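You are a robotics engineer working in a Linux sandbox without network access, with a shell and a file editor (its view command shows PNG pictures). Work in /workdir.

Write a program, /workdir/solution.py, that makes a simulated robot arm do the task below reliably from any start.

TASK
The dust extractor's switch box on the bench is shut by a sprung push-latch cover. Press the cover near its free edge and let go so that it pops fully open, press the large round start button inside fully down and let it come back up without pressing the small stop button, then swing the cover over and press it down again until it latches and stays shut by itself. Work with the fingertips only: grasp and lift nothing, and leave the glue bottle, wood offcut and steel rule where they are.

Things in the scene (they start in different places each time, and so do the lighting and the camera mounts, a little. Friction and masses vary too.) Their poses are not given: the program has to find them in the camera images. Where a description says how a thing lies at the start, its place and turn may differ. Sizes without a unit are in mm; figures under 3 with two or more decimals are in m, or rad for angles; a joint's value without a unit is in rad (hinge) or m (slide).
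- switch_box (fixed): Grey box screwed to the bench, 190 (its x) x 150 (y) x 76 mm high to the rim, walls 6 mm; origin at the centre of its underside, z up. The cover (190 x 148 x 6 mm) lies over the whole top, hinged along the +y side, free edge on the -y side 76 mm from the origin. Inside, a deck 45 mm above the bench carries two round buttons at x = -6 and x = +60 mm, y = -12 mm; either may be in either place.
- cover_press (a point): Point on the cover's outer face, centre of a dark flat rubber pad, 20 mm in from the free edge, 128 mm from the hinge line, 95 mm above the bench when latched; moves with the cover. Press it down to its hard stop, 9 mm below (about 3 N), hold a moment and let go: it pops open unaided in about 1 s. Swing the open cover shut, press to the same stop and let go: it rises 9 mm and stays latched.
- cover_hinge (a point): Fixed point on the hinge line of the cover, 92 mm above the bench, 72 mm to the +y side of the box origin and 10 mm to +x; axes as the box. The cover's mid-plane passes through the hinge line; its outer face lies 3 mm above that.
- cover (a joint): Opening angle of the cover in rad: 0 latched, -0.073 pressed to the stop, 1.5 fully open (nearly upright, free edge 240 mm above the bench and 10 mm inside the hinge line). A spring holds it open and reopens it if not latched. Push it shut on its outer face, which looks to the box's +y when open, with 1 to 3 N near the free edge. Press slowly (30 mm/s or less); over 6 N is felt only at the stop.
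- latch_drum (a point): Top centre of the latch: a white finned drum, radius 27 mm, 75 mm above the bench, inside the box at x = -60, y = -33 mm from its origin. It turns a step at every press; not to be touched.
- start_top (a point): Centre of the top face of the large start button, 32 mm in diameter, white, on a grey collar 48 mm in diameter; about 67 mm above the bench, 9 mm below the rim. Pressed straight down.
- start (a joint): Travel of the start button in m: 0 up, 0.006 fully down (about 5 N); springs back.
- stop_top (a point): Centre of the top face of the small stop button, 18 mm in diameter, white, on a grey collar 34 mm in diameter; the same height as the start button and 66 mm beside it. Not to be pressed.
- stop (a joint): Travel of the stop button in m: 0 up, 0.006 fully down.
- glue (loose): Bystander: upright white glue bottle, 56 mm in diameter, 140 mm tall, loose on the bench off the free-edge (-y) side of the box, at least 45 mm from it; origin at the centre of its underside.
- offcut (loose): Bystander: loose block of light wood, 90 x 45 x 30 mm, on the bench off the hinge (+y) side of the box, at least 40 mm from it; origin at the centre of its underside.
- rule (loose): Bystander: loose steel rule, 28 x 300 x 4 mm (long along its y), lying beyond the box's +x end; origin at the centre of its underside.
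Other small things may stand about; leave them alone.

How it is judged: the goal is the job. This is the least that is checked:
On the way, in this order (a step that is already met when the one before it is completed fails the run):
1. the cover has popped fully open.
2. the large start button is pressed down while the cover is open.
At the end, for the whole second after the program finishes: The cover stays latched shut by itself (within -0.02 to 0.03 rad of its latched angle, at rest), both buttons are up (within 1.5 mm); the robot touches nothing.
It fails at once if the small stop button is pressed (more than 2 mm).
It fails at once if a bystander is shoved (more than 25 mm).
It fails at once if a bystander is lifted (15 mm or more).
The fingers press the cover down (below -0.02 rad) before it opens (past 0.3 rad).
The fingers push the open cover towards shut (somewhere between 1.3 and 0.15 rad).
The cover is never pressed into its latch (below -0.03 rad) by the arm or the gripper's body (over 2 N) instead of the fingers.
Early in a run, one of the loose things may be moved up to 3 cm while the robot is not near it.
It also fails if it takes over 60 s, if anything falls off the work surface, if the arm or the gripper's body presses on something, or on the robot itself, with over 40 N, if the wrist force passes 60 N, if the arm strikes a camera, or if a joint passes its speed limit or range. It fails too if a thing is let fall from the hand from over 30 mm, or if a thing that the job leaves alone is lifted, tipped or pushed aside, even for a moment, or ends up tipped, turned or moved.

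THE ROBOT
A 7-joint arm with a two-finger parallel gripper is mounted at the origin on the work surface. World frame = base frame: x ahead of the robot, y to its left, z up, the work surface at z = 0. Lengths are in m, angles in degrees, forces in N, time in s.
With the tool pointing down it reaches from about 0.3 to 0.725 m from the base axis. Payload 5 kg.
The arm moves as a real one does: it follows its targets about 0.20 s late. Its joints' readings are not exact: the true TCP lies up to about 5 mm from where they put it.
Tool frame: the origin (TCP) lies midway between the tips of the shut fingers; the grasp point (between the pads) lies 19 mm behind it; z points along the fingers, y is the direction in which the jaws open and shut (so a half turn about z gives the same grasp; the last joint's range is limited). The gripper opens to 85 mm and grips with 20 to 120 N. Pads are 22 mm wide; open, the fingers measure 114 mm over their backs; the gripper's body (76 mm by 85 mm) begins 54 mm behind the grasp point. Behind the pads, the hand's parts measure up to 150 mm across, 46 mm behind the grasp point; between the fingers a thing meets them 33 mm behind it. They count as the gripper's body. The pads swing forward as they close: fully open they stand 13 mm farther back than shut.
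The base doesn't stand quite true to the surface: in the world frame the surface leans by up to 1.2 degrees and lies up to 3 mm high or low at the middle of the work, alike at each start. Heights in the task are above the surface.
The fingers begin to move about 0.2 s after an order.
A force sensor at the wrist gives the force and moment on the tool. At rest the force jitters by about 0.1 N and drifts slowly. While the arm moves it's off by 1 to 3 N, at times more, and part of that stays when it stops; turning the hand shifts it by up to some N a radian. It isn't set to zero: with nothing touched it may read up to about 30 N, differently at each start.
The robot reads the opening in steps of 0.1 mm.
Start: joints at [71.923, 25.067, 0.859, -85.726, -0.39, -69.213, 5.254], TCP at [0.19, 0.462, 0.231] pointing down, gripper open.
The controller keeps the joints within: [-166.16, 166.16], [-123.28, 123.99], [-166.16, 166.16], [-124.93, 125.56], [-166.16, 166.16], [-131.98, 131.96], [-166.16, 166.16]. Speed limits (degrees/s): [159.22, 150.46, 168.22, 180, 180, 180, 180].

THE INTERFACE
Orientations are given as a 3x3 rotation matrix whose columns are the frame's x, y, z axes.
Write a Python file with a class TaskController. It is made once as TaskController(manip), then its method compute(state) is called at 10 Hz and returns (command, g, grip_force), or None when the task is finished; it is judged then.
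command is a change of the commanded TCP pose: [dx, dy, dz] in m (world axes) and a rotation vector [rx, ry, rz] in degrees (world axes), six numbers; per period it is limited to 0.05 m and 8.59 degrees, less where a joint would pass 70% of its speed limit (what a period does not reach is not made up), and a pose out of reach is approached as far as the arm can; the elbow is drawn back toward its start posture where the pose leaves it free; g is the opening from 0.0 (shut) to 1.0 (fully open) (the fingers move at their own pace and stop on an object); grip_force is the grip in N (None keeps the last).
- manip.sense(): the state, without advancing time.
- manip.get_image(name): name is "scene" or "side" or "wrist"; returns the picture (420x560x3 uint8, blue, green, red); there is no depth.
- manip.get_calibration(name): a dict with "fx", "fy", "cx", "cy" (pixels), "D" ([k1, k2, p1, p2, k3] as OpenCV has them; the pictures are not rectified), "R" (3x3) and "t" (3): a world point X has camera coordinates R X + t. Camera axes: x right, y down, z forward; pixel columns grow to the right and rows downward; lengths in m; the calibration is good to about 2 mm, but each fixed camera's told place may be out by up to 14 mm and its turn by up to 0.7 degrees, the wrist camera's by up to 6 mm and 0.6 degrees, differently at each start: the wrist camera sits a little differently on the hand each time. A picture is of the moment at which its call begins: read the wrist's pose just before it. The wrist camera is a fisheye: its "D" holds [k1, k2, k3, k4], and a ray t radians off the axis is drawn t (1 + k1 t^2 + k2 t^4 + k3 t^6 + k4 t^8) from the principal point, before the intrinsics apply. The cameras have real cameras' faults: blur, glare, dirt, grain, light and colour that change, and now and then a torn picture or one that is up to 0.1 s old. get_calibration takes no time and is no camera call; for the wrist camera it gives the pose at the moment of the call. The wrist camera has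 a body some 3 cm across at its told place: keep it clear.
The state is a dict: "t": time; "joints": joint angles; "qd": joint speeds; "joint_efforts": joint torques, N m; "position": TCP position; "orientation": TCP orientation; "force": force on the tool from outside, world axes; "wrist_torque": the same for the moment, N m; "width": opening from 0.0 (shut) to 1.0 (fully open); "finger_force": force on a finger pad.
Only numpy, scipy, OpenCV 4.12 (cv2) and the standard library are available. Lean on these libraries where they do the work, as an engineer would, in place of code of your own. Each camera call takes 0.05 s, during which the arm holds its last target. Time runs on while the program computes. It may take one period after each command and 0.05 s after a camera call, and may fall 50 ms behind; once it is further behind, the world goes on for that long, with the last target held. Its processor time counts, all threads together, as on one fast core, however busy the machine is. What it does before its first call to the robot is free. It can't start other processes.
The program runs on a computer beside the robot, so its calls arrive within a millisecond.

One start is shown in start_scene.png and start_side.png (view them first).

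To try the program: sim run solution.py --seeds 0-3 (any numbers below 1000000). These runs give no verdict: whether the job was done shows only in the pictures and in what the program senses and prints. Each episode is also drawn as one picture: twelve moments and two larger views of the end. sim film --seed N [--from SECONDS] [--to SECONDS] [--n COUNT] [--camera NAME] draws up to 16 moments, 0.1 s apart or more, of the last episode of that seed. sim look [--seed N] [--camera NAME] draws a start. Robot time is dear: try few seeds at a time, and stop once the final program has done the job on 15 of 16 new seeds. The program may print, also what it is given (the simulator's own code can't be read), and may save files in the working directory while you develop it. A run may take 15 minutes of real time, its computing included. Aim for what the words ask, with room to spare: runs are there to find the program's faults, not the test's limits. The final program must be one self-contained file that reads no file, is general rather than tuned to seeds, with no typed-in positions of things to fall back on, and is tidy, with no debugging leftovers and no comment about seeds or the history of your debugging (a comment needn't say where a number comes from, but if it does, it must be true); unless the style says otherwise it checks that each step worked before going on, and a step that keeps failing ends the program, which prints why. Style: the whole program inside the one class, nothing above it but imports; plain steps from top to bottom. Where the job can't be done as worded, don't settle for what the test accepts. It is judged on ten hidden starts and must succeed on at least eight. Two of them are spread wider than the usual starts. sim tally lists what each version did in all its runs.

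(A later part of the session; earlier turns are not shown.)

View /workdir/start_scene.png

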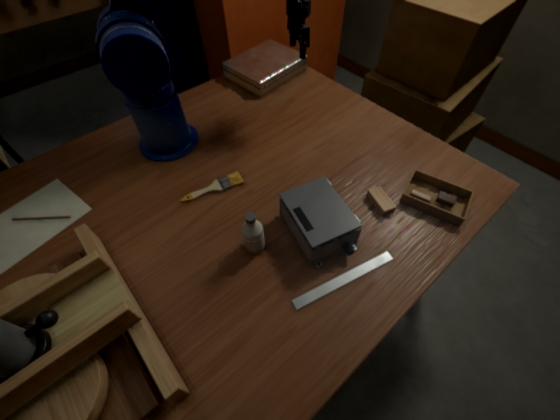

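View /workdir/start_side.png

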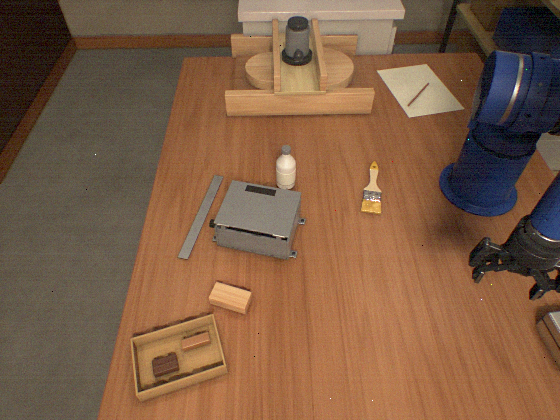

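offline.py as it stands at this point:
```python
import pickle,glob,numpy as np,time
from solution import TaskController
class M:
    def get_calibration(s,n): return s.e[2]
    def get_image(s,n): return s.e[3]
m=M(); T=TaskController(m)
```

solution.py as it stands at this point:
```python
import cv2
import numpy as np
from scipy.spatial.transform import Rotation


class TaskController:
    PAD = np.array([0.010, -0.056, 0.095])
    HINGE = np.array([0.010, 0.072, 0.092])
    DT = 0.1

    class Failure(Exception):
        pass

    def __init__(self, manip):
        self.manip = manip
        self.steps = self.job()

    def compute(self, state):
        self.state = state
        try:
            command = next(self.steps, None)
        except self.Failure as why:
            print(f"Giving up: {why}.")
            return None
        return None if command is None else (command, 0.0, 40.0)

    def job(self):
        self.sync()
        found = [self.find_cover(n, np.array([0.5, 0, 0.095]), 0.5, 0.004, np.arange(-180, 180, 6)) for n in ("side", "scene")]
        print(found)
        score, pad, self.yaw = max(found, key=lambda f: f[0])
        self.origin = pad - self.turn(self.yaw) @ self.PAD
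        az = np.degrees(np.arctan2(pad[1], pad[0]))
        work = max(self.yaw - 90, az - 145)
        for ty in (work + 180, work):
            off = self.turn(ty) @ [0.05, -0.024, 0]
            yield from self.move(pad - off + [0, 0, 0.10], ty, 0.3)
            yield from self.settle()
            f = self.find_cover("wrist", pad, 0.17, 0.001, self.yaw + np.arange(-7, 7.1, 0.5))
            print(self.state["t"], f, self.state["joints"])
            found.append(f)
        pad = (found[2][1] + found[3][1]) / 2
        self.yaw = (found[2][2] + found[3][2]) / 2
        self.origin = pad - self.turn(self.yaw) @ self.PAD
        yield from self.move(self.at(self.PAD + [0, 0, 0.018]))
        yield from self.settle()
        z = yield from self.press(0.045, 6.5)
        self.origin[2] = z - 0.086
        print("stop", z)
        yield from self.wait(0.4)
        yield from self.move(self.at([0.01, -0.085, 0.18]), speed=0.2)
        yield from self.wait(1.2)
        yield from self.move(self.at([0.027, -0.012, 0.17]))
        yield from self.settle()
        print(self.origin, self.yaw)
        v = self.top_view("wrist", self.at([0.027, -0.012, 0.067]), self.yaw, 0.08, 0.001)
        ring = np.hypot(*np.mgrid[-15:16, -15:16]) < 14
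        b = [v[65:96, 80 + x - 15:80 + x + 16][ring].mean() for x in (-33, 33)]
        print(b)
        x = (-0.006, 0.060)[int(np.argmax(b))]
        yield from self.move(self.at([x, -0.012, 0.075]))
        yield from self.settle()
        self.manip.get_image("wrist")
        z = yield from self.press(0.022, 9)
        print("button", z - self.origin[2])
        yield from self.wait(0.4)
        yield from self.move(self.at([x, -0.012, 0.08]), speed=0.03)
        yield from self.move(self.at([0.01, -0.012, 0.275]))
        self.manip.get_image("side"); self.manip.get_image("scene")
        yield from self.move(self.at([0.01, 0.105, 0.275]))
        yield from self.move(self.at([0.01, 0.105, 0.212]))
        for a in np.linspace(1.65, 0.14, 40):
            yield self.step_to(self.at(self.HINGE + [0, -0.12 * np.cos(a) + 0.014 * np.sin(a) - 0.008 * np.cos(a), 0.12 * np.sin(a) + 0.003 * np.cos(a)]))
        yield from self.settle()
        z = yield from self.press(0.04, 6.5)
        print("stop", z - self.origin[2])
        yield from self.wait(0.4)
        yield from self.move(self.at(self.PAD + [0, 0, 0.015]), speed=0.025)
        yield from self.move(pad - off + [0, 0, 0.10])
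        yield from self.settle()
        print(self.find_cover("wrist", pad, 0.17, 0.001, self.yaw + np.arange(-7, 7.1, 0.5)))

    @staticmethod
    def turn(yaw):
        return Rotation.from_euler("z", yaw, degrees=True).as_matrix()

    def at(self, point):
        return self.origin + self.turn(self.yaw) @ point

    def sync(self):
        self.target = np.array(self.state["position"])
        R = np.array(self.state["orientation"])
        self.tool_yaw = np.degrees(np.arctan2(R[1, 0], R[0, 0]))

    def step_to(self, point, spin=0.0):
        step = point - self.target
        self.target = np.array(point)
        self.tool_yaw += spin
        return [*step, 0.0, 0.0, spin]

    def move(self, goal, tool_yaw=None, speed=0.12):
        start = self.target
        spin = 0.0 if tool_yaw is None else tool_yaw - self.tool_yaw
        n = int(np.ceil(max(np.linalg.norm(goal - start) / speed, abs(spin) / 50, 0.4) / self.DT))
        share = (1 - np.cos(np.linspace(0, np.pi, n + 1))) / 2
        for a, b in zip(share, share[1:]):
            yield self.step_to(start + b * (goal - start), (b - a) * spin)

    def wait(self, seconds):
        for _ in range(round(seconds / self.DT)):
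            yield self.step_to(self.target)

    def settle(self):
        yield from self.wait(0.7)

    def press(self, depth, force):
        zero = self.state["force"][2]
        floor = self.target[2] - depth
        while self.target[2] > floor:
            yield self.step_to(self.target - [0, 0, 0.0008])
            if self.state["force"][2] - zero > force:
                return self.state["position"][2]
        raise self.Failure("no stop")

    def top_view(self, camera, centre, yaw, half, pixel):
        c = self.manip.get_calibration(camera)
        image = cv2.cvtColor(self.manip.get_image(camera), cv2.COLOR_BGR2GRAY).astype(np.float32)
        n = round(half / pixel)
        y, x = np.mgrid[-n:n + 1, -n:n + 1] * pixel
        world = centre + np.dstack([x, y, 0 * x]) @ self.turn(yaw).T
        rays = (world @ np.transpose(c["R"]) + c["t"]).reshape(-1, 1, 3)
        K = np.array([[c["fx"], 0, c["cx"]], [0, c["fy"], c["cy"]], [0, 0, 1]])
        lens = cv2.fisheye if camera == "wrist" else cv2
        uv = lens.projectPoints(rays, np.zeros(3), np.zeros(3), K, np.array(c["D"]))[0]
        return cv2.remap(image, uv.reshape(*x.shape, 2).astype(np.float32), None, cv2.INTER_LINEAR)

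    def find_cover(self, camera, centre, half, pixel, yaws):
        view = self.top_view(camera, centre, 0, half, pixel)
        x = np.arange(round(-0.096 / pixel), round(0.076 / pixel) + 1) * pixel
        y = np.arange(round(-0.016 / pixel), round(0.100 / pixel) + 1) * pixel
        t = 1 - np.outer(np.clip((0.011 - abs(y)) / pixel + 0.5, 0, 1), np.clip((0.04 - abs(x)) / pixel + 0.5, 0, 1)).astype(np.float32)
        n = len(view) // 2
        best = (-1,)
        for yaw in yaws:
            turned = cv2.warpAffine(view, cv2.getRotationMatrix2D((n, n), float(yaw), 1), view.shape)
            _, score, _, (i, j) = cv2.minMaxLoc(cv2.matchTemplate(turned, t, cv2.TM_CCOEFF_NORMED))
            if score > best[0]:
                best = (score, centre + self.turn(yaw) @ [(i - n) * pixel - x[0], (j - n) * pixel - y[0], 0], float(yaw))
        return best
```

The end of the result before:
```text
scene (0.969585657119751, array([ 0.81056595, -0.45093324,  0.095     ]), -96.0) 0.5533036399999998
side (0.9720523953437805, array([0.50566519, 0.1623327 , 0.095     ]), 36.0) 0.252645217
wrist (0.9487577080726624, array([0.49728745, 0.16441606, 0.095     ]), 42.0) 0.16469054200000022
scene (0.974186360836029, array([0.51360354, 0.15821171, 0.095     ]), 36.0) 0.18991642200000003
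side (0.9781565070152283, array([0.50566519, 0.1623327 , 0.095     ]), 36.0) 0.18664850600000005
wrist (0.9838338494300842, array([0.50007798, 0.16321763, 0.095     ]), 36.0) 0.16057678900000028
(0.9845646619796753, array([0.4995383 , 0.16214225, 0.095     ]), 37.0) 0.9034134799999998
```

```bash
cd /workdir; python - <<'E'
s=open('solution.py').read()
i=s.index('    def find_cover')
s=s[:i]+'''    def find_cover(self, cameras, centre, half, pixel, yaws, slack=1):
        views = []
        for camera in cameras:
            b, g, r = cv2.split(self.top_view(camera, centre, 0, half, pixel))
            views.append(cv2.merge([b + g + r, (b - r) / (b + r + 20)]))
        pad = 1 - self.patch(pixel, (-0.096, 0.076, -0.016, 0.100), (-0.040, 0.040, -0.011, 0.011))
        lid = self.patch(pixel, (-0.120, 0.100, -0.036, 0.144), (-0.105, 0.085, -0.020, 0.128))
        n = round(half / pixel)
        di, dj = round(0.024 / pixel), round(0.020 / pixel)
        best = (-1, None, None)
        for yaw in yaws:
            total = 0
            for view in views:
                light, grey = cv2.split(cv2.warpAffine(view, cv2.getRotationMatrix2D((n, n), float(yaw), 1), view.shape[:2], borderMode=cv2.BORDER_REPLICATE))
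                outline = cv2.matchTemplate(grey, lid, cv2.TM_CCOEFF_NORMED)
                inner = cv2.matchTemplate(light[dj:, di:], pad, cv2.TM_CCOEFF_NORMED)[:outline.shape[0], :outline.shape[1]]
                total = total + cv2.dilate(0.7 * inner + 0.3 * outline, np.ones((slack, slack))) / len(views)
            _, score, _, (i, j) = cv2.minMaxLoc(total)
            if score > best[0]:
                best = (score, centre + self.turn(yaw) @ [(i - n) * pixel + 0.120, (j - n) * pixel + 0.036, 0], float(yaw))
        return best

    @staticmethod
    def patch(pixel, frame, rectangle):
        x, y = (np.arange(lo, hi + pixel / 2, pixel) for lo, hi in (frame[:2], frame[2:]))
        left, right, low, high = rectangle
        across = np.clip(np.minimum(x - left, right - x) / pixel + 0.5, 0, 1)
        along = np.clip(np.minimum(y - low, high - y) / pixel + 0.5, 0, 1)
        return np.outer(along, across).astype(np.float32)
'''
s=s.replace('cv2.cvtColor(self.manip.get_image(camera), cv2.COLOR_BGR2GRAY).astype','self.manip.get_image(camera).astype')
s=s.replace('''found = [self.find_cover(n, np.array([0.5, 0, 0.095]), 0.5, 0.004, np.arange(-180, 180, 6)) for n in ("side", "scene")]''','''found = [self.find_cover(("side", "scene"), np.array([0.5, 0, 0.095]), 0.5, 0.004, np.arange(-180, 180, 6), 5)]*2''')
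s=s.replace('"wrist", pad, 0.17, 0.001, self.yaw + np.arange(-7, 7.1, 0.5)','["wrist"], pad, 0.18, 0.001, self.yaw + np.arange(-7, 7.1, 1)')
open('solution.py','w').write(s)
E
python -c "
from offline import *
L=pickle.load(open(glob.glob('data/p0*')[0],'rb'))
for e in L:
    m.e=e;t=time.process_time();print(e[0],T.find_cover([e[0]],np.array([.5,0,.095]),.5,.004,np.arange(-180,180,6)),time.process_time()-t)
t=time.process_time();print(T.find_cover(['wrist'],np.array([.5,.16,.095]),.18,.001,36+np.arange(-7,7.1,1)),time.process_time()-t)
"
cat solution.py wrap.txt > dev.py; sim run dev.py --seeds 1
```

```text
scene (0.9153324365615845, array([0.51360354, 0.15821171, 0.095     ]), 36.0) 0.414660064
side (0.9160970449447632, array([0.50566519, 0.1623327 , 0.095     ]), 36.0) 0.29440378200000006
wrist (0.8782848119735718, array([0.49449077, 0.16410255, 0.095     ]), 36.0) 0.2241580379999999
scene (0.9182260632514954, array([0.51360354, 0.15821171, 0.095     ]), 36.0) 0.26158679699999965
side (0.9206788539886475, array([0.50566519, 0.1623327 , 0.095     ]), 36.0) 0.25946759299999966
wrist (0.9180290102958679, array([0.50007798, 0.16321763, 0.095     ]), 36.0) 0.2262708579999999
(0.9168683290481567, array([0.49959501, 0.16219909, 0.095     ]), 37.0) 0.5581354260000002
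seed 1: ran (37.81 s, 0.76 s of it while the program computed)
  peaks (forces smoothed over 0.04 s; joint_speed as a share of its limit): {'wrist_N': 50.97, 'joint_speed': 0.6}
  printed:
    [(0.9171946048736572, array([0.5071, 0.1535, 0.095 ]), 36.0), (0.9171946048736572, array([0.5071, 0.1535, 0.095 ]), 36.0)]
    2.8333 (0.9504514932632446, array([0.5037, 0.1597, 0.095 ]), 37.0) [  13.9158   29.8253    2.5656  -84.3104   -1.3944  -65.8627 -109.3115]
    7.325 (0.8057881593704224, array([0.5054, 0.1695, 0.095 ]), 36.0) [ 35.5517  36.7811 -14.2843 -75.9391   9.1525 -68.4644  74.661 ]
    stop 0.0831624812879756
    [ 0.4632  0.2037 -0.0028] 36.5
    [np.float32(172.31726), np.float32(227.89932)]
    button 0.06052212633339745
    stop 0.08604965633959533
    (0.8944173455238342, array([0.5054, 0.1702, 0.095 ]), 36.5)
    log 217252888
seed 1 drawn, picture: /workdir/pics/film_2_1.png
1 run
```

View /workdir/pics/film_2_1.png

```bash
cd /workdir; python -c "import matplotlib; print(matplotlib.__version__)"; cat > show.py <<'E'
import pickle,sys,cv2,numpy as np
from scipy.spatial.transform import Rotation as Ro
np.set_printoptions(precision=1,suppress=True,linewidth=200)
D=pickle.load(open(f'data/r_{sys.argv[1]}.pkl','rb'))
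R=Ro.from_euler('z',D['yaw'],degrees=True).as_matrix()
a,b=float(sys.argv[2]),float(sys.argv[3])
f0=D['tr'][0][0]['force']
for st,tg,r in D['tr']:
    if a<=st['t']<=b: print('%.1f'%st['t'],R.T@(tg-D['origin'])*1e3,R.T@(st['position']-D['origin'])*1e3,R.T@(st['force']-f0))
I=[e[3] for e in D['im']]
while len(I)%3: I.append(I[0]*0)
cv2.imwrite('m1.png',np.vstack([np.hstack(I[i:i+3]) for i in range(0,len(I),3)]))
E
python show.py 217252888 7 38
```

View /workdir/m1.png

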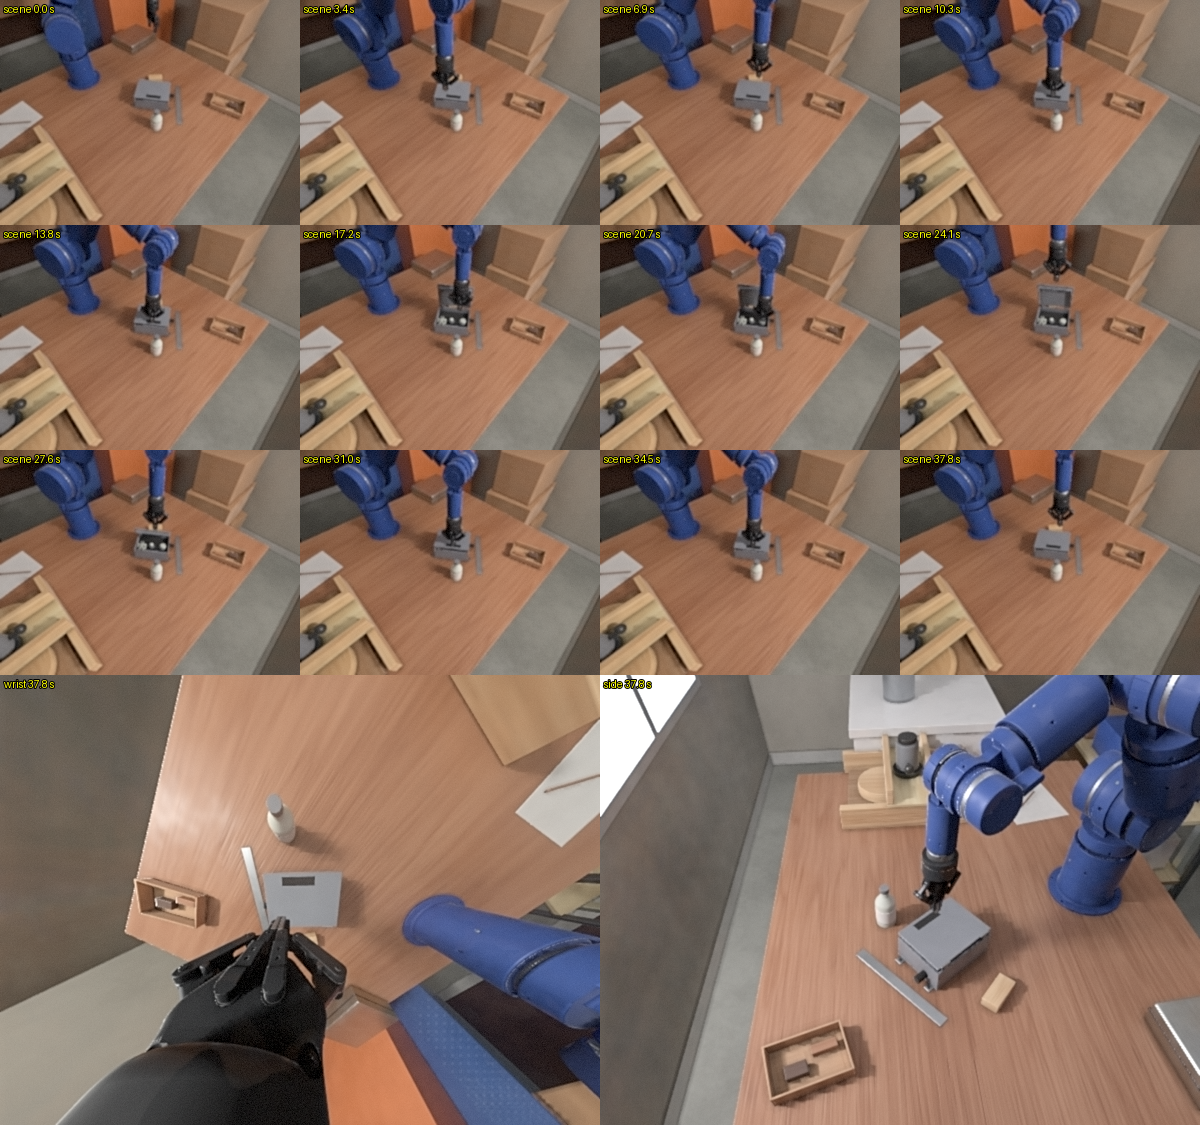

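```text
7.0 [ 29.9 -16.7 197.8] [ 29.1 -16.  198.4] [-1.1  1.9  0.3]
7.1 [ 29.9 -16.7 197.8] [ 29.6 -16.6 198.8] [-0.9  2.   0.4]
7.2 [ 29.9 -16.7 197.8] [ 29.8 -16.6 198.5] [-1.1  1.6 -0.2]
7.3 [ 29.1 -18.2 194.7] [ 29.9 -16.4 198.3] [-1.1  1.7  0. ]
7.6 [ 27.  -22.4 185.8] [ 30.3 -16.6 198.5] [-1.1  2.2  0. ]
7.7 [ 23.8 -28.8 172.5] [ 30.2 -17.7 197.3] [-1.2  1.9  1. ]
7.8 [ 20.  -36.3 156.8] [ 29.6 -19.4 192.9] [-1.2  2.9  1.1]
7.9 [ 16.1 -43.9 141.1] [ 28.  -23.2 185.5] [-1.2  1.9  0.9]
8.0 [ 12.9 -50.2 127.8] [ 25.4 -29.8 175.2] [-1.   3.1  0.4]
8.1 [ 10.8 -54.5 119. ] [ 21.7 -37.3 161. ] [-0.5  1.8  0.1]
8.2 [ 10.  -56.  115.8] [ 17.6 -44.4 145.8] [-0.9  2.5 -1. ]
8.3 [ 10.  -56.  115.8] [ 14.  -50.3 133.1] [-1.7  1.9 -0.2]
8.4 [ 10.  -56.  115.8] [ 11.6 -54.1 124.1] [-0.8  1.8 -0.2]
8.5 [ 10.  -56.  115.8] [ 10.8 -55.6 119.4] [-1.3  1.9 -0.2]
8.6 [ 10.  -56.  115.8] [ 10.8 -55.6 117.7] [-1.   2.2  0.2]
8.7 [ 10.  -56.  115.8] [ 10.6 -55.4 116.4] [-0.8  1.6 -0.2]
8.8 [ 10.  -56.  115.8] [ 10.1 -55.3 115.2] [-1.   1.8  0.3]
8.9 [ 10.  -56.  115.8] [  9.5 -55.4 114. ] [-1.3  2.1 -0.2]
9.0 [ 10. -56. 115.] [  9.1 -55.5 113.3] [-1.   1.5 -0.2]
9.1 [ 10.  -56.  114.2] [  9.4 -55.7 114.1] [-1.1  2.   0.1]
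9.2 [ 10.  -56.  113.4] [ 10.1 -55.8 115.2] [-0.8  1.9  0.4]
9.3 [ 10.  -56.  112.6] [ 10.4 -55.9 115.4] [-0.9  1.9  0.2]
9.4 [ 10.  -56.  111.8] [ 10.3 -55.8 114.6] [-0.8  1.9  0.1]
9.5 [ 10. -56. 111.] [ 10.2 -55.8 113.7] [-1.2  2.  -0. ]
9.6 [ 10.  -56.  110.2] [ 10.2 -55.8 112.9] [-0.8  1.9 -0. ]
9.7 [ 10.  -56.  109.4] [ 10.3 -55.9 112.2] [-0.9  1.8  0.3]
9.8 [ 10.  -56.  108.6] [ 10.3 -55.9 111.4] [-0.9  1.8  0.3]
9.9 [ 10.  -56.  107.8] [ 10.3 -55.9 110.7] [-0.7  2.   0.1]
10.0 [ 10. -56. 107.] [ 10.3 -55.9 109.9] [-1.   1.8  0.1]
10.1 [ 10.  -56.  106.2] [ 10.3 -55.9 109.1] [-1.   1.8  0.3]
10.2 [ 10.  -56.  105.4] [ 10.3 -55.9 108.3] [-1.   1.7  0.5]
10.3 [ 10.  -56.  104.6] [ 10.3 -55.9 107.5] [-0.9  1.6 -0. ]
10.4 [ 10.  -56.  103.8] [ 10.3 -55.9 106.7] [-0.9  1.8  0.6]
10.5 [ 10. -56. 103.] [ 10.4 -55.9 105.9] [-0.9  1.6 -0.1]
10.6 [ 10.  -56.  102.2] [ 10.4 -55.9 105.2] [-0.8  1.8 -0.1]
10.7 [ 10.  -56.  101.4] [ 10.4 -55.9 104.5] [-1.   1.8  0.1]
10.8 [ 10.  -56.  100.6] [ 10.5 -55.9 103.8] [-1.   1.9  0. ]
10.9 [ 10.  -56.   99.8] [ 10.5 -55.9 103.2] [-1.   1.8  0.3]
11.0 [ 10. -56.  99.] [ 10.6 -55.9 102.6] [-0.9  1.9  0.4]
11.1 [ 10.  -56.   98.2] [ 10.7 -55.9 101.9] [-0.9  1.9  0.3]
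11.2 [ 10.  -56.   97.4] [ 10.8 -56.  101.3] [-1.   1.8  0.2]
11.3 [ 10.  -56.   96.6] [ 10.9 -56.  100.8] [-0.9  2.1  0.1]
11.4 [ 10.  -56.   95.8] [ 11.  -56.  100.2] [-1.2  2.  -0. ]
11.5 [ 10. -56.  95.] [ 11.1 -56.   99.7] [-1.1  1.5  0.2]
11.6 [ 10.  -56.   94.2] [ 11.2 -56.1  99.1] [-1.1  1.9  0.2]
11.7 [ 10.  -56.   93.4] [ 11.2 -56.   98.1] [-1.1  1.6  0. ]
11.8 [ 10.  -56.   92.6] [ 10.7 -55.9  96.4] [-1.1  1.8  0.5]
11.9 [ 10.  -56.   91.8] [ 10.6 -55.9  95. ] [-0.5  1.6  2.7]
12.0 [ 10. -56.  91.] [ 10.5 -55.9  94.1] [-0.3  1.4  2.6]
12.1 [ 10.  -56.   90.2] [ 10.5 -55.9  93.3] [-0.4  1.7  2.4]
12.2 [ 10.  -56.   89.4] [ 10.5 -55.9  92.5] [-0.1  1.8  2.6]
12.3 [ 10.  -56.   88.6] [ 10.5 -55.9  91.6] [0.1 1.  2.6]
12.4 [ 10.  -56.   87.8] [ 10.5 -55.9  90.7] [0.2 1.1 2.7]
12.5 [ 10. -56.  87.] [ 10.5 -55.9  89.9] [0.4 1.4 2.7]
12.6 [ 10.  -56.   86.2] [ 10.5 -55.9  89.1] [0.6 1.6 3.5]
12.7 [ 10.  -56.   85.4] [ 10.5 -55.9  88.3] [0.5 1.5 3.4]
12.8 [ 10.  -56.   84.6] [ 10.4 -55.8  87.5] [0.8 1.7 3.1]
12.9 [ 10.  -56.   83.8] [ 10.4 -55.8  86.7] [1.2 2.  3.2]
13.0 [ 10.  -56.   83.8] [ 10.5 -55.8  86. ] [ 0.3  3.1 10.8]
13.1 [ 10.  -56.   83.8] [ 10.5 -55.8  85.7] [-2.5  5.5 24.4]
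13.2 [ 10.  -56.   83.8] [ 10.6 -55.8  85.6] [-3.7  6.7 31.3]
13.3 [ 10.  -56.   83.8] [ 10.6 -55.8  85.5] [-4.4  7.7 36.7]
13.4 [ 10.  -57.9  90.3] [ 10.6 -55.8  85.4] [-5.1  8.5 40.9]
13.5 [ 10.  -63.2 107.9] [ 10.6 -55.9  85.4] [-6.3  9.7 45.3]
13.6 [ 10.  -70.5 131.9] [ 10.6 -56.   85.3] [-7.  16.  51.1]
13.7 [ 10.  -77.8 156. ] [  7.4 -56.9  88.5] [0.6 3.1 0.9]
13.8 [ 10.  -83.1 173.6] [  4.3 -61.8 102.3] [-0.7  1.1 -2. ]
13.9 [ 10. -85. 180.] [  6.  -69.4 124.6] [-1.   2.1  0.3]
14.0 [ 10. -85. 180.] [  8.1 -76.7 147.2] [-1.1  1.2  0.6]
14.1 [ 10. -85. 180.] [  9.3 -81.8 163.1] [-0.7  1.5  0.9]
14.2 [ 10. -85. 180.] [  8.9 -83.8 171. ] [-1.3  1.6  1.2]
14.3 [ 10. -85. 180.] [  8.9 -84.1 174.7] [-1.4  1.7  0.2]
14.4 [ 10. -85. 180.] [  9.3 -84.  176.7] [-0.9  2.1 -0.3]
14.5 [ 10. -85. 180.] [  9.7 -84.1 178.2] [-1.1  2.1 -0.3]
14.6 [ 10. -85. 180.] [ 10.  -84.4 179.3] [-0.9  1.6 -0.2]
14.7 [ 10. -85. 180.] [ 10.1 -84.6 179.8] [-1.   2.1 -0.1]
14.8 [ 10. -85. 180.] [ 10.2 -84.8 180.1] [-0.9  1.8  0. ]
14.9 [ 10. -85. 180.] [ 10.3 -84.8 180.3] [-1.   2.1 -0. ]
15.0 [ 10. -85. 180.] [ 10.5 -84.9 180.5] [-1.1  1.7  0.1]
15.1 [ 10. -85. 180.] [ 10.6 -84.9 180.6] [-1.   1.8  0. ]
15.2 [ 10.8 -81.4 179.5] [ 10.8 -85.  180.8] [-1.1  2.   0.1]
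15.3 [ 13.2 -71.3 178.1] [ 10.9 -85.  180.9] [-1.1  1.7 -0.3]
15.4 [ 16.6 -56.6 176.1] [ 11.2 -84.8 181.1] [-1.2  1.7  0.4]
15.5 [ 20.4 -40.4 173.9] [ 11.9 -82.3 181.3] [-0.9  1.3  0.2]
15.6 [ 23.8 -25.7 171.9] [ 12.4 -71.5 179.5] [-2.   1.3 -0.2]
15.7 [ 26.2 -15.6 170.5] [ 16.3 -55.4 176.8] [-0.6  2.4 -1.1]
15.8 [ 27. -12. 170.] [ 20.7 -38.3 174.6] [-1.   1.6 -0.3]
15.9 [ 27. -12. 170.] [ 24.4 -24.2 172.9] [-0.6  2.4  0.5]
16.0 [ 27. -12. 170.] [ 26.5 -15.5 171.9] [-1.4  2.4 -0.1]
16.1 [ 27. -12. 170.] [ 27.3 -12.5 171.5] [-1.3  2.2 -0.2]
16.2 [ 27. -12. 170.] [ 27.4 -12.4 171.3] [-1.   1.8  0.1]
16.3 [ 27. -12. 170.] [ 27.3 -12.5 171.2] [-0.9  1.7  0.2]
16.4 [ 27. -12. 170.] [ 27.3 -12.5 171.2] [-1.   1.7  0.1]
16.5 [ 27. -12. 170.] [ 27.3 -12.5 171.2] [-0.9  1.8 -0. ]
16.6 [ 28.  -12.  167.1] [ 27.3 -12.5 171.1] [-1.   1.6 -0.1]
16.8 [ 30.9 -12.  158.9] [ 27.6 -11.7 171. ] [-1.2  1.9 -0.1]
16.9 [ 35.2 -12.  146.3] [ 28.6 -11.7 170.9] [-1.1  1.5  0. ]
17.0 [ 40.6 -12.  130.7] [ 30.9 -12.4 168.9] [-1.6  1.9  1.5]
17.1 [ 46.4 -12.  114.3] [ 33.9 -12.9 160.2] [-1.6  1.6  0.1]
17.2 [ 51.8 -12.   98.8] [ 37.6 -12.4 145.6] [-0.5  2.1 -0.1]
17.3 [ 56.1 -12.   86.1] [ 41.3 -11.8 128.3] [-0.9  1.  -0.5]
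17.4 [ 59.  -12.   77.9] [ 44.4 -11.5 110.8] [-1.5  1.7 -1.6]
17.5 [ 60. -12.  75.] [ 47.9 -11.4  95.6] [-0.6  1.5 -0.8]
17.6 [ 60. -12.  75.] [ 53.5 -11.5  85. ] [-0.6  2.  -0.5]
17.7 [ 60. -12.  75.] [ 57.1 -11.6  78.5] [-1.2  2.2 -0. ]
17.8 [ 60. -12.  75.] [ 58.7 -11.7  76. ] [-0.7  1.9 -0.2]
17.9 [ 60. -12.  75.] [ 59.7 -11.9  76.1] [-0.7  1.7  0.5]
18.0 [ 60. -12.  75.] [ 60.3 -12.   76.2] [-1.   1.9 -0. ]
18.1 [ 60. -12.  75.] [ 60.5 -11.9  76.2] [-0.9  1.7  0.1]
18.2 [ 60. -12.  75.] [ 60.6 -11.8  76.2] [-1.1  1.9  0.3]
18.3 [ 60.  -12.   74.2] [ 60.6 -11.8  76.3] [-1.   1.8  0.4]
18.4 [ 60.  -12.   73.4] [ 60.6 -11.8  76.1] [-1.3  1.8  0.1]
18.5 [ 60.  -12.   72.6] [ 60.5 -11.7  75.3] [-1.2  1.9  0.6]
18.6 [ 60.  -12.   71.8] [ 60.6 -11.7  74.5] [-0.8  1.9 -0. ]
18.7 [ 60. -12.  71.] [ 60.9 -11.8  73.9] [-1.2  1.4  0.2]
18.8 [ 60.  -12.   70.2] [ 61.3 -11.8  73.4] [-1.2  2.2  0.2]
18.9 [ 60.  -12.   69.4] [ 61.7 -11.9  72.9] [-1.1  1.7  0.4]
19.0 [ 60.  -12.   68.6] [ 62.  -11.9  72.2] [-1.4  1.7  0.3]
19.1 [ 60.  -12.   67.8] [ 62.3 -12.   71.6] [-1.1  1.5  0.1]
19.2 [ 60. -12.  67.] [ 62.5 -12.   70.9] [-0.8  1.3  0.1]
19.3 [ 60.  -12.   66.2] [ 61.5 -11.8  69.6] [-1.2  1.7  0.2]
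19.4 [ 60.  -12.   65.4] [ 60.8 -11.7  68.4] [-1.   1.8  0.1]
19.5 [ 60.  -12.   64.6] [ 60.7 -11.7  67.6] [-0.9  1.4  0.1]
19.6 [ 60.  -12.   63.8] [ 60.6 -11.7  66.8] [-1.1  1.8  1.5]
19.7 [ 60. -12.  63.] [ 60.6 -11.7  66. ] [-1.1  1.9  2. ]
19.8 [ 60.  -12.   62.2] [ 60.6 -11.7  65.2] [-0.7  1.7  2.2]
19.9 [ 60.  -12.   61.4] [ 60.6 -11.7  64.4] [-0.8  1.8  2.9]
20.0 [ 60.  -12.   60.6] [ 60.6 -11.6  63.5] [-0.7  1.8  3.4]
20.1 [ 60.  -12.   59.8] [ 60.6 -11.6  62.7] [-0.6  1.7  4. ]
20.2 [ 60. -12.  59.] [ 60.6 -11.6  61.9] [0.  1.8 4.3]
20.3 [ 60.  -12.   58.2] [ 60.6 -11.6  61.1] [-0.3  1.3  4.6]
20.4 [ 60.  -12.   58.2] [ 60.6 -11.7  60.5] [-1.9  3.6 20.6]
20.5 [ 60.  -12.   58.2] [ 60.7 -11.7  60.4] [-4.8  4.7 29. ]
20.6 [ 60.  -12.   58.2] [ 60.7 -11.7  60.3] [-6.2  5.4 33.8]
20.7 [ 60.  -12.   58.2] [ 60.7 -11.7  60.3] [-6.9  5.7 35.3]
20.8 [ 60. -12.  59.] [ 60.7 -11.7  60.3] [-7.2  5.6 35.4]
20.9 [ 60.  -12.   61.4] [ 60.7 -11.7  60.3] [-7.1  5.7 35.5]
21.0 [ 60.  -12.   64.9] [ 60.7 -11.7  60.3] [-7.2  5.9 35.5]
21.1 [ 60.  -12.   69.1] [ 60.7 -11.7  60.3] [-7.1  5.8 35.7]
21.2 [ 60.  -12.   73.3] [ 60.7 -11.7  60.3] [-7.   6.  35.5]
21.3 [ 60.  -12.   76.8] [ 60.4 -11.6  60.6] [ 4.5  2.9 16.6]
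21.4 [ 60.  -12.   79.2] [ 58.4 -11.5  62.4] [2.3 1.5 4. ]
21.5 [ 60. -12.  80.] [ 56.3 -11.4  65.9] [-0.1  2.4  1.8]
21.6 [ 59.6 -12.   81.7] [ 57.2 -11.8  71.8] [-0.9  1.2  0.1]
21.7 [ 58.3 -12.   86.6] [ 59.3 -12.1  77.1] [-1.2  1.1  1.1]
21.8 [ 56.3 -12.   94.6] [ 60.  -11.4  79.9] [-0.8  1.8  0.5]
21.9 [ 53.5 -12.  105.4] [ 59.  -11.2  82.5] [-0.6  1.8 -0.6]
22.0 [ 50.1 -12.  118.7] [ 57.8 -11.2  87.8] [-0.7  2.  -0.9]
22.1 [ 46.1 -12.  134. ] [ 56.2 -10.3  96.6] [-0.2  1.8 -0.9]
22.2 [ 41.8 -12.  150.8] [ 54.   -9.6 108.2] [-0.1  1.4 -0.2]
22.3 [ 37.3 -12.  168.5] [ 50.5  -9.1 121.7] [-1.   1.7  0.6]
22.4 [ 32.7 -12.  186.5] [ 46.5  -9.  137. ] [-0.6  1.   0.1]
22.5 [ 28.2 -12.  204.2] [ 42.8  -9.  153.8] [-1.   1.7 -0. ]
22.6 [ 23.9 -12.  221. ] [ 38.5  -8.7 171.3] [-1.9  1.3  0.7]
22.7 [ 19.9 -12.  236.3] [ 34.1  -8.6 189.1] [-1.7  0.8  0.1]
22.8 [ 16.5 -12.  249.6] [ 29.8  -8.7 206.7] [-0.5  2.2  0.7]
22.9 [ 13.7 -12.  260.4] [ 25.6  -8.9 223.3] [-0.2  1.9  0.9]
23.0 [ 11.7 -12.  268.4] [ 21.7  -9.3 238.4] [-0.7  1.8 -0.3]
23.1 [ 10.4 -12.  273.3] [ 18.2  -9.7 251.5] [-1.5  2.1 -0.9]
23.2 [ 10. -12. 275.] [ 15.4 -10.1 261.6] [-0.9  1.5  0.5]
23.3 [ 10.   -9.1 275. ] [ 13.  -11.1 268.6] [-1.4  2.5  0.6]
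23.5 [ 10.   -0.8 275. ] [ 10.6 -11.9 274.4] [-1.   1.8 -0. ]
23.6 [ 10.   12.1 275. ] [ 10.2 -11.8 274.8] [-1.2  1.9 -0.3]
23.7 [ 10.   28.4 275. ] [ 10.8 -10.2 275.9] [-1.5  1.2 -0.6]
23.8 [ 10.   46.5 275. ] [ 11.3  -2.  277.3] [-0.8  0.8  0.2]
23.9 [ 10.   64.6 275. ] [  8.9  12.2 276.7] [-1.   1.1 -0.1]
24.0 [ 10.   80.9 275. ] [  7.4  28.8 276.4] [-0.1  1.5  0. ]
24.1 [ 10.   93.8 275. ] [  7.5  45.9 276.8] [-1.5  2.4  1. ]
24.2 [ 10.  102.1 275. ] [  7.7  63.7 276.9] [-1.1  2.2  0.1]
24.3 [ 10. 105. 275.] [  7.8  80.  276.8] [-1.8  0.3  0.3]
24.4 [ 10.  105.  270.8] [  8.7  93.3 276.4] [-1.2  2.  -0.1]
24.5 [ 10.  105.  259.2] [  9.4 101.1 275.9] [-0.7  2.2 -0.6]
24.6 [ 10.  105.  243.5] [ 10.4 104.2 274.7] [-1.1  2.1 -0. ]
24.7 [ 10.  105.  227.8] [ 11.6 105.7 270.7] [0.  1.7 0.7]
24.8 [ 10.  105.  216.2] [ 12.2 107.6 260.7] [-0.6  2.5  0.1]
24.9 [ 10. 105. 212.] [ 11.9 108.  245.8] [-0.6  1.8 -0. ]
25.0 [ 10.   96.1 211.4] [ 11.  107.2 231.3] [-0.6  1.5 -0.6]
25.1 [ 10.   91.2 211.8] [ 10.4 106.2 220.9] [-0.1  2.2 -0.1]
25.2 [ 10.   86.2 212. ] [ 10.6 103.8 215.7] [-1.   1.9  0.1]
25.3 [ 10.   81.3 212. ] [ 10.9  99.6 213.9] [-0.9  2.2  0.1]
25.4 [ 10.   76.3 211.9] [ 10.4  93.  213.2] [-1.2  1.8  0.7]
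25.5 [ 10.   71.3 211.6] [  9.7  86.6 212.7] [-1.   1.4 -0.5]
25.6 [ 10.   66.3 211.1] [  8.9  81.  211.9] [-1.2  1.5  0.3]
25.7 [ 10.   61.3 210.4] [  8.1  76.  211. ] [-0.   3.4  0.8]
25.8 [ 10.   56.4 209.5] [  8.6  71.3 210.9] [-1.9  3.4 -0. ]
25.9 [ 10.   51.4 208.5] [  9.1  66.3 210.8] [-1.4  3.8 -0.5]
26.0 [ 10.   46.5 207.3] [  9.7  61.2 210.4] [-2.2  3.4  0. ]
26.1 [ 10.   41.7 205.9] [ 10.   56.1 209.6] [-2.1  3.7 -1.1]
26.2 [ 10.   36.9 204.3] [ 10.2  51.2 208.6] [-1.3  3.2 -0.9]
26.3 [ 10.   32.1 202.6] [ 10.3  46.3 207.5] [-0.9  3.8 -0.7]
26.4 [ 10.   27.4 200.7] [ 10.4  41.4 206.1] [-1.3  3.8 -1.3]
26.5 [ 10.   22.7 198.7] [ 10.4  36.6 204.6] [-1.6  4.  -1. ]
26.6 [ 10.   18.2 196.5] [ 10.4  31.8 202.9] [-0.9  4.  -0.4]
26.7 [ 10.   13.7 194.1] [ 10.4  27.1 201. ] [-1.4  4.3  0. ]
26.8 [ 10.    9.3 191.6] [ 10.5  22.4 198.9] [-1.4  4.7 -0.1]
26.9 [ 10.    5.  188.9] [ 10.6  17.9 196.8] [-1.3  4.6  0.4]
27.0 [ 10.    0.8 186.1] [ 10.8  13.3 194.6] [-1.3  4.8  0.4]
27.1 [ 10.   -3.3 183.1] [ 11.1   8.9 192.2] [-1.7  3.8  0.3]
27.2 [ 10.   -7.3 180. ] [ 11.5   4.5 189.7] [-1.7  4.2  0.5]
27.3 [ 10.  -11.2 176.8] [ 11.9   0.3 187.2] [-1.7  4.   0.4]
27.4 [ 10.  -14.9 173.4] [ 12.4  -3.9 184.5] [-1.9  4.3  0.1]
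27.5 [ 10.  -18.5 170. ] [ 12.5  -7.8 181.3] [0.7 3.6 1.2]
27.6 [ 10.  -22.  166.4] [ 11.8 -11.6 177.6] [0.8 3.2 1. ]
27.7 [ 10.  -25.4 162.7] [ 11.1 -15.2 174. ] [0.2 3.8 0.5]
27.8 [ 10.  -28.5 158.9] [ 10.8 -18.7 170.3] [0.3 4.1 1.2]
27.9 [ 10.  -31.6 155. ] [ 10.5 -22.1 166.5] [-0.2  4.2  1. ]
28.0 [ 10.  -34.5 151. ] [ 10.4 -25.4 162.7] [-0.2  4.4  0.9]
28.1 [ 10.  -37.2 146.9] [ 10.3 -28.5 158.9] [-0.   4.3  1.3]
28.2 [ 10.  -39.7 142.7] [ 10.3 -31.5 155. ] [-0.8  4.1  1. ]
28.3 [ 10.  -42.1 138.4] [ 10.3 -34.3 151. ] [-0.8  3.6  1. ]
28.4 [ 10.  -44.4 134.1] [ 10.3 -37.  146.9] [-1.4  4.   0.8]
28.5 [ 10.  -46.4 129.7] [ 10.3 -39.6 142.7] [-0.7  4.   2.1]
28.6 [ 10.  -48.3 125.3] [ 10.3 -41.9 138.4] [-1.4  4.   1.3]
28.7 [ 10.  -50.  120.8] [ 10.3 -44.1 134.1] [-1.3  4.5  1.7]
28.8 [ 10.  -51.5 116.3] [ 10.3 -46.1 129.7] [-0.6  4.3  1.7]
28.9 [ 10.  -52.8 111.7] [ 10.3 -47.9 125.3] [-1.1  4.2  2. ]
29.0 [ 10.  -52.8 111.7] [ 10.3 -49.6 120.8] [-0.7  3.6  2.3]
29.1 [ 10.  -52.8 111.7] [ 10.2 -51.3 116.3] [-0.7  3.8  1.9]
29.2 [ 10.  -52.8 111.7] [  9.8 -52.5 113.2] [-0.3  3.7  1.4]
29.3 [ 10.  -52.8 111.7] [  9.8 -52.9 112.3] [-1.2  3.6  1.6]
29.4 [ 10.  -52.8 111.7] [  9.8 -53.1 112.2] [-1.3  3.8  1.8]
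29.5 [ 10.  -52.8 111.7] [  9.8 -53.2 112.2] [-1.4  3.5  1.8]
29.6 [ 10.  -52.8 111.7] [  9.9 -53.2 112.2] [-1.6  3.4  2. ]
29.7 [ 10.  -52.8 110.9] [  9.9 -53.3 112.2] [-1.6  3.9  1.8]
29.8 [ 10.  -52.8 110.1] [  9.9 -53.3 112.2] [-1.7  3.9  1.9]
29.9 [ 10.  -52.8 109.3] [  9.9 -53.4 112.1] [-2.2  3.5  1.8]
30.0 [ 10.  -52.8 108.5] [ 10.1 -53.8 111.9] [-1.4  3.8  1.8]
30.1 [ 10.  -52.8 107.7] [ 10.1 -54.  111.6] [-1.6  3.6  1.7]
30.2 [ 10.  -52.8 106.9] [ 10.1 -54.  110.5] [-1.4  1.3  2.3]
30.3 [ 10.  -52.8 106.1] [ 10.1 -54.2 109.3] [-0.4  1.3  2.3]
30.4 [ 10.  -52.8 105.3] [ 10.  -54.2 108.4] [0.1 0.  2.3]
30.5 [ 10.  -52.8 104.5] [ 10.  -53.6 107.5] [-1.2  0.1  2.3]
30.6 [ 10.  -52.8 103.7] [ 10.2 -52.9 106.6] [-1.3 -0.3  2.5]
30.7 [ 10.  -52.8 102.9] [ 10.2 -52.8 105.8] [-1.5  0.4  2.4]
30.8 [ 10.  -52.8 102.1] [ 10.3 -52.8 104.9] [-1.7 -0.1  2.4]
30.9 [ 10.  -52.8 101.3] [ 10.3 -52.8 104.1] [-1.4 -0.2  2.3]
31.0 [ 10.  -52.8 100.5] [ 10.3 -52.8 103.3] [-1.5  0.   2.3]
31.1 [ 10.  -52.8  99.7] [ 10.3 -52.8 102.5] [-1.3  0.   2.3]
31.2 [ 10.  -52.8  98.9] [ 10.3 -52.8 101.7] [-1.5  0.3  2.5]
31.3 [ 10.  -52.8  98.1] [ 10.3 -52.8 100.9] [-1.4  0.1  2.1]
31.4 [ 10.  -52.8  97.3] [ 10.3 -52.8 100.1] [-1.5 -0.2  2.8]
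31.5 [ 10.  -52.8  96.5] [ 10.3 -52.8  99.3] [-1.2  0.   2.3]
31.6 [ 10.  -52.8  95.7] [ 10.3 -52.8  98.5] [-1.2 -0.   2.5]
31.7 [ 10.  -52.8  94.9] [ 10.3 -52.7  97.7] [-1.8  0.1  2.7]
31.8 [ 10.  -52.8  94.1] [ 10.3 -52.7  96.9] [-1.3  0.2  2.6]
31.9 [ 10.  -52.8  93.3] [ 10.3 -52.7  96.1] [-1.3 -0.2  2.4]
32.0 [ 10.  -52.8  92.5] [ 10.3 -52.7  95.3] [-1.6 -0.2  2.5]
32.1 [ 10.  -52.8  91.7] [ 10.3 -52.7  94.5] [-1.5 -0.6  2.6]
32.2 [ 10.  -52.8  90.9] [ 10.3 -52.7  93.7] [-1.8 -0.4  2.8]
32.3 [ 10.  -52.8  90.1] [ 10.3 -52.7  92.9] [-1.6 -0.6  2.7]
32.4 [ 10.  -52.8  89.3] [ 10.3 -52.7  92.1] [-1.6 -0.3  2.5]
32.5 [ 10.  -52.8  88.5] [ 10.3 -52.7  91.3] [-1.9 -0.7  2.5]
32.6 [ 10.  -52.8  87.7] [ 10.3 -52.6  90.5] [-2.  -0.7  2.9]
32.7 [ 10.  -52.8  86.9] [ 10.3 -52.6  89.7] [-2.3 -0.7  3.2]
32.8 [ 10.  -52.8  86.1] [ 10.3 -52.6  88.9] [-2.2 -0.2  3.1]
32.9 [ 10.  -52.8  85.3] [ 10.3 -52.6  88.1] [-2.1  0.1  3.5]
33.0 [ 10.  -52.8  84.5] [ 10.3 -52.6  87.3] [-2.3  0.6  3.2]
33.1 [ 10.  -52.8  83.7] [ 10.3 -52.6  86.5] [-2.9  1.   7. ]
33.2 [ 10.  -52.8  83.7] [ 10.4 -52.6  86. ] [-5.3  2.9 22.1]
33.3 [ 10.  -52.8  83.7] [ 10.4 -52.6  85.9] [-8.   4.7 32. ]
33.4 [ 10.  -52.8  83.7] [ 10.5 -52.6  85.8] [-9.5  5.6 37.9]
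33.5 [ 10.  -52.8  83.7] [ 10.5 -52.6  85.8] [-10.1   6.1  38.5]
33.6 [ 10.  -52.9  84.2] [ 10.5 -52.6  85.8] [-10.5   5.8  39.1]
33.7 [ 10.  -53.   85.8] [ 10.5 -52.6  85.8] [-10.5   6.1  39.3]
33.8 [ 10.  -53.3  88.3] [ 10.5 -52.6  85.8] [-10.4   6.   39.2]
33.9 [ 10.  -53.7  91.4] [ 10.5 -52.6  85.8] [-10.4   6.   39.5]
34.0 [ 10.  -54.2  95. ] [ 10.5 -52.6  85.8] [-10.1   6.   39. ]
34.1 [ 10.  -54.6  98.7] [ 10.4 -52.6  85.8] [-6.8  4.5 37.9]
34.2 [ 10.  -55.1 102.3] [ 10.  -52.6  86.3] [ 5.2  2.1 10.1]
34.3 [ 10.  -55.4 105.5] [  7.9 -52.2  88.1] [0.5 0.9 2. ]
34.4 [ 10.  -55.7 107.9] [  7.5 -52.1  92.6] [-1.8  1.9  0.2]
34.5 [ 10.  -55.9 109.5] [  9.1 -52.6  99. ] [-0.3  2.1  0.3]
34.6 [ 10. -56. 110.] [ 10.3 -53.8 104.5] [-1.3  1.9  1.3]
34.7 [ 10.7 -54.5 112.6] [ 10.3 -55.2 107.8] [-1.2  1.6  0. ]
34.8 [ 12.9 -50.2 120.3] [ 10.1 -56.  109.4] [-1.3  1.6 -0.1]
34.9 [ 16.1 -43.6 132. ] [  9.7 -56.1 110.8] [-1.3  1.3  0. ]
35.0 [ 20.1 -35.4 146.3] [  9.5 -56.  114.6] [-1.9  0.7 -0.7]
35.1 [ 24.3 -26.8 161.5] [ 11.7 -52.5 122.8] [-1.5  0.5 -0.1]
35.2 [ 28.3 -18.7 175.9] [ 16.2 -44.5 135. ] [-2.4  2.3 -0.2]
35.3 [ 31.6 -12.  187.6] [ 21.  -35.5 149.4] [-0.8  1.4 -0.3]
35.4 [ 33.7  -7.7 195.2] [ 25.5 -27.1 164.1] [-0.   2.5  1.2]
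35.5 [ 34.4  -6.2 197.8] [ 29.6 -19.4 177.8] [-0.5  0.6  0.5]
35.6 [ 34.4  -6.2 197.8] [ 32.9 -13.1 188.7] [-0.7  0.9  0.1]
35.7 [ 34.4  -6.2 197.8] [ 34.7  -8.8 195.1] [-1.   1.7  0.5]
35.8 [ 34.4  -6.2 197.8] [ 34.8  -7.  197.3] [-0.8  2.3  0.1]
35.9 [ 34.4  -6.2 197.8] [ 34.3  -6.7 197.6] [-1.   1.7  0.3]
36.0 [ 34.4  -6.2 197.8] [ 34.2  -6.7 197.8] [-1.1  1.7  0.1]
36.1 [ 34.4  -6.2 197.8] [ 34.4  -6.5 197.9] [-1.   1.8  0.3]
36.2 [ 34.4  -6.2 197.8] [ 34.5  -6.4 198. ] [-1.   1.7  0.2]
36.3 [ 34.4  -6.2 197.8] [ 34.5  -6.3 198. ] [-1.2  1.7  0.1]
Traceback (most recent call last):
  File "<string>", line 1, in <module>
    import matplotlib; print(matplotlib.__version__)
    ^^^^^^^^^^^^^^^^^
ModuleNotFoundError: No module named 'matplotlib'
```

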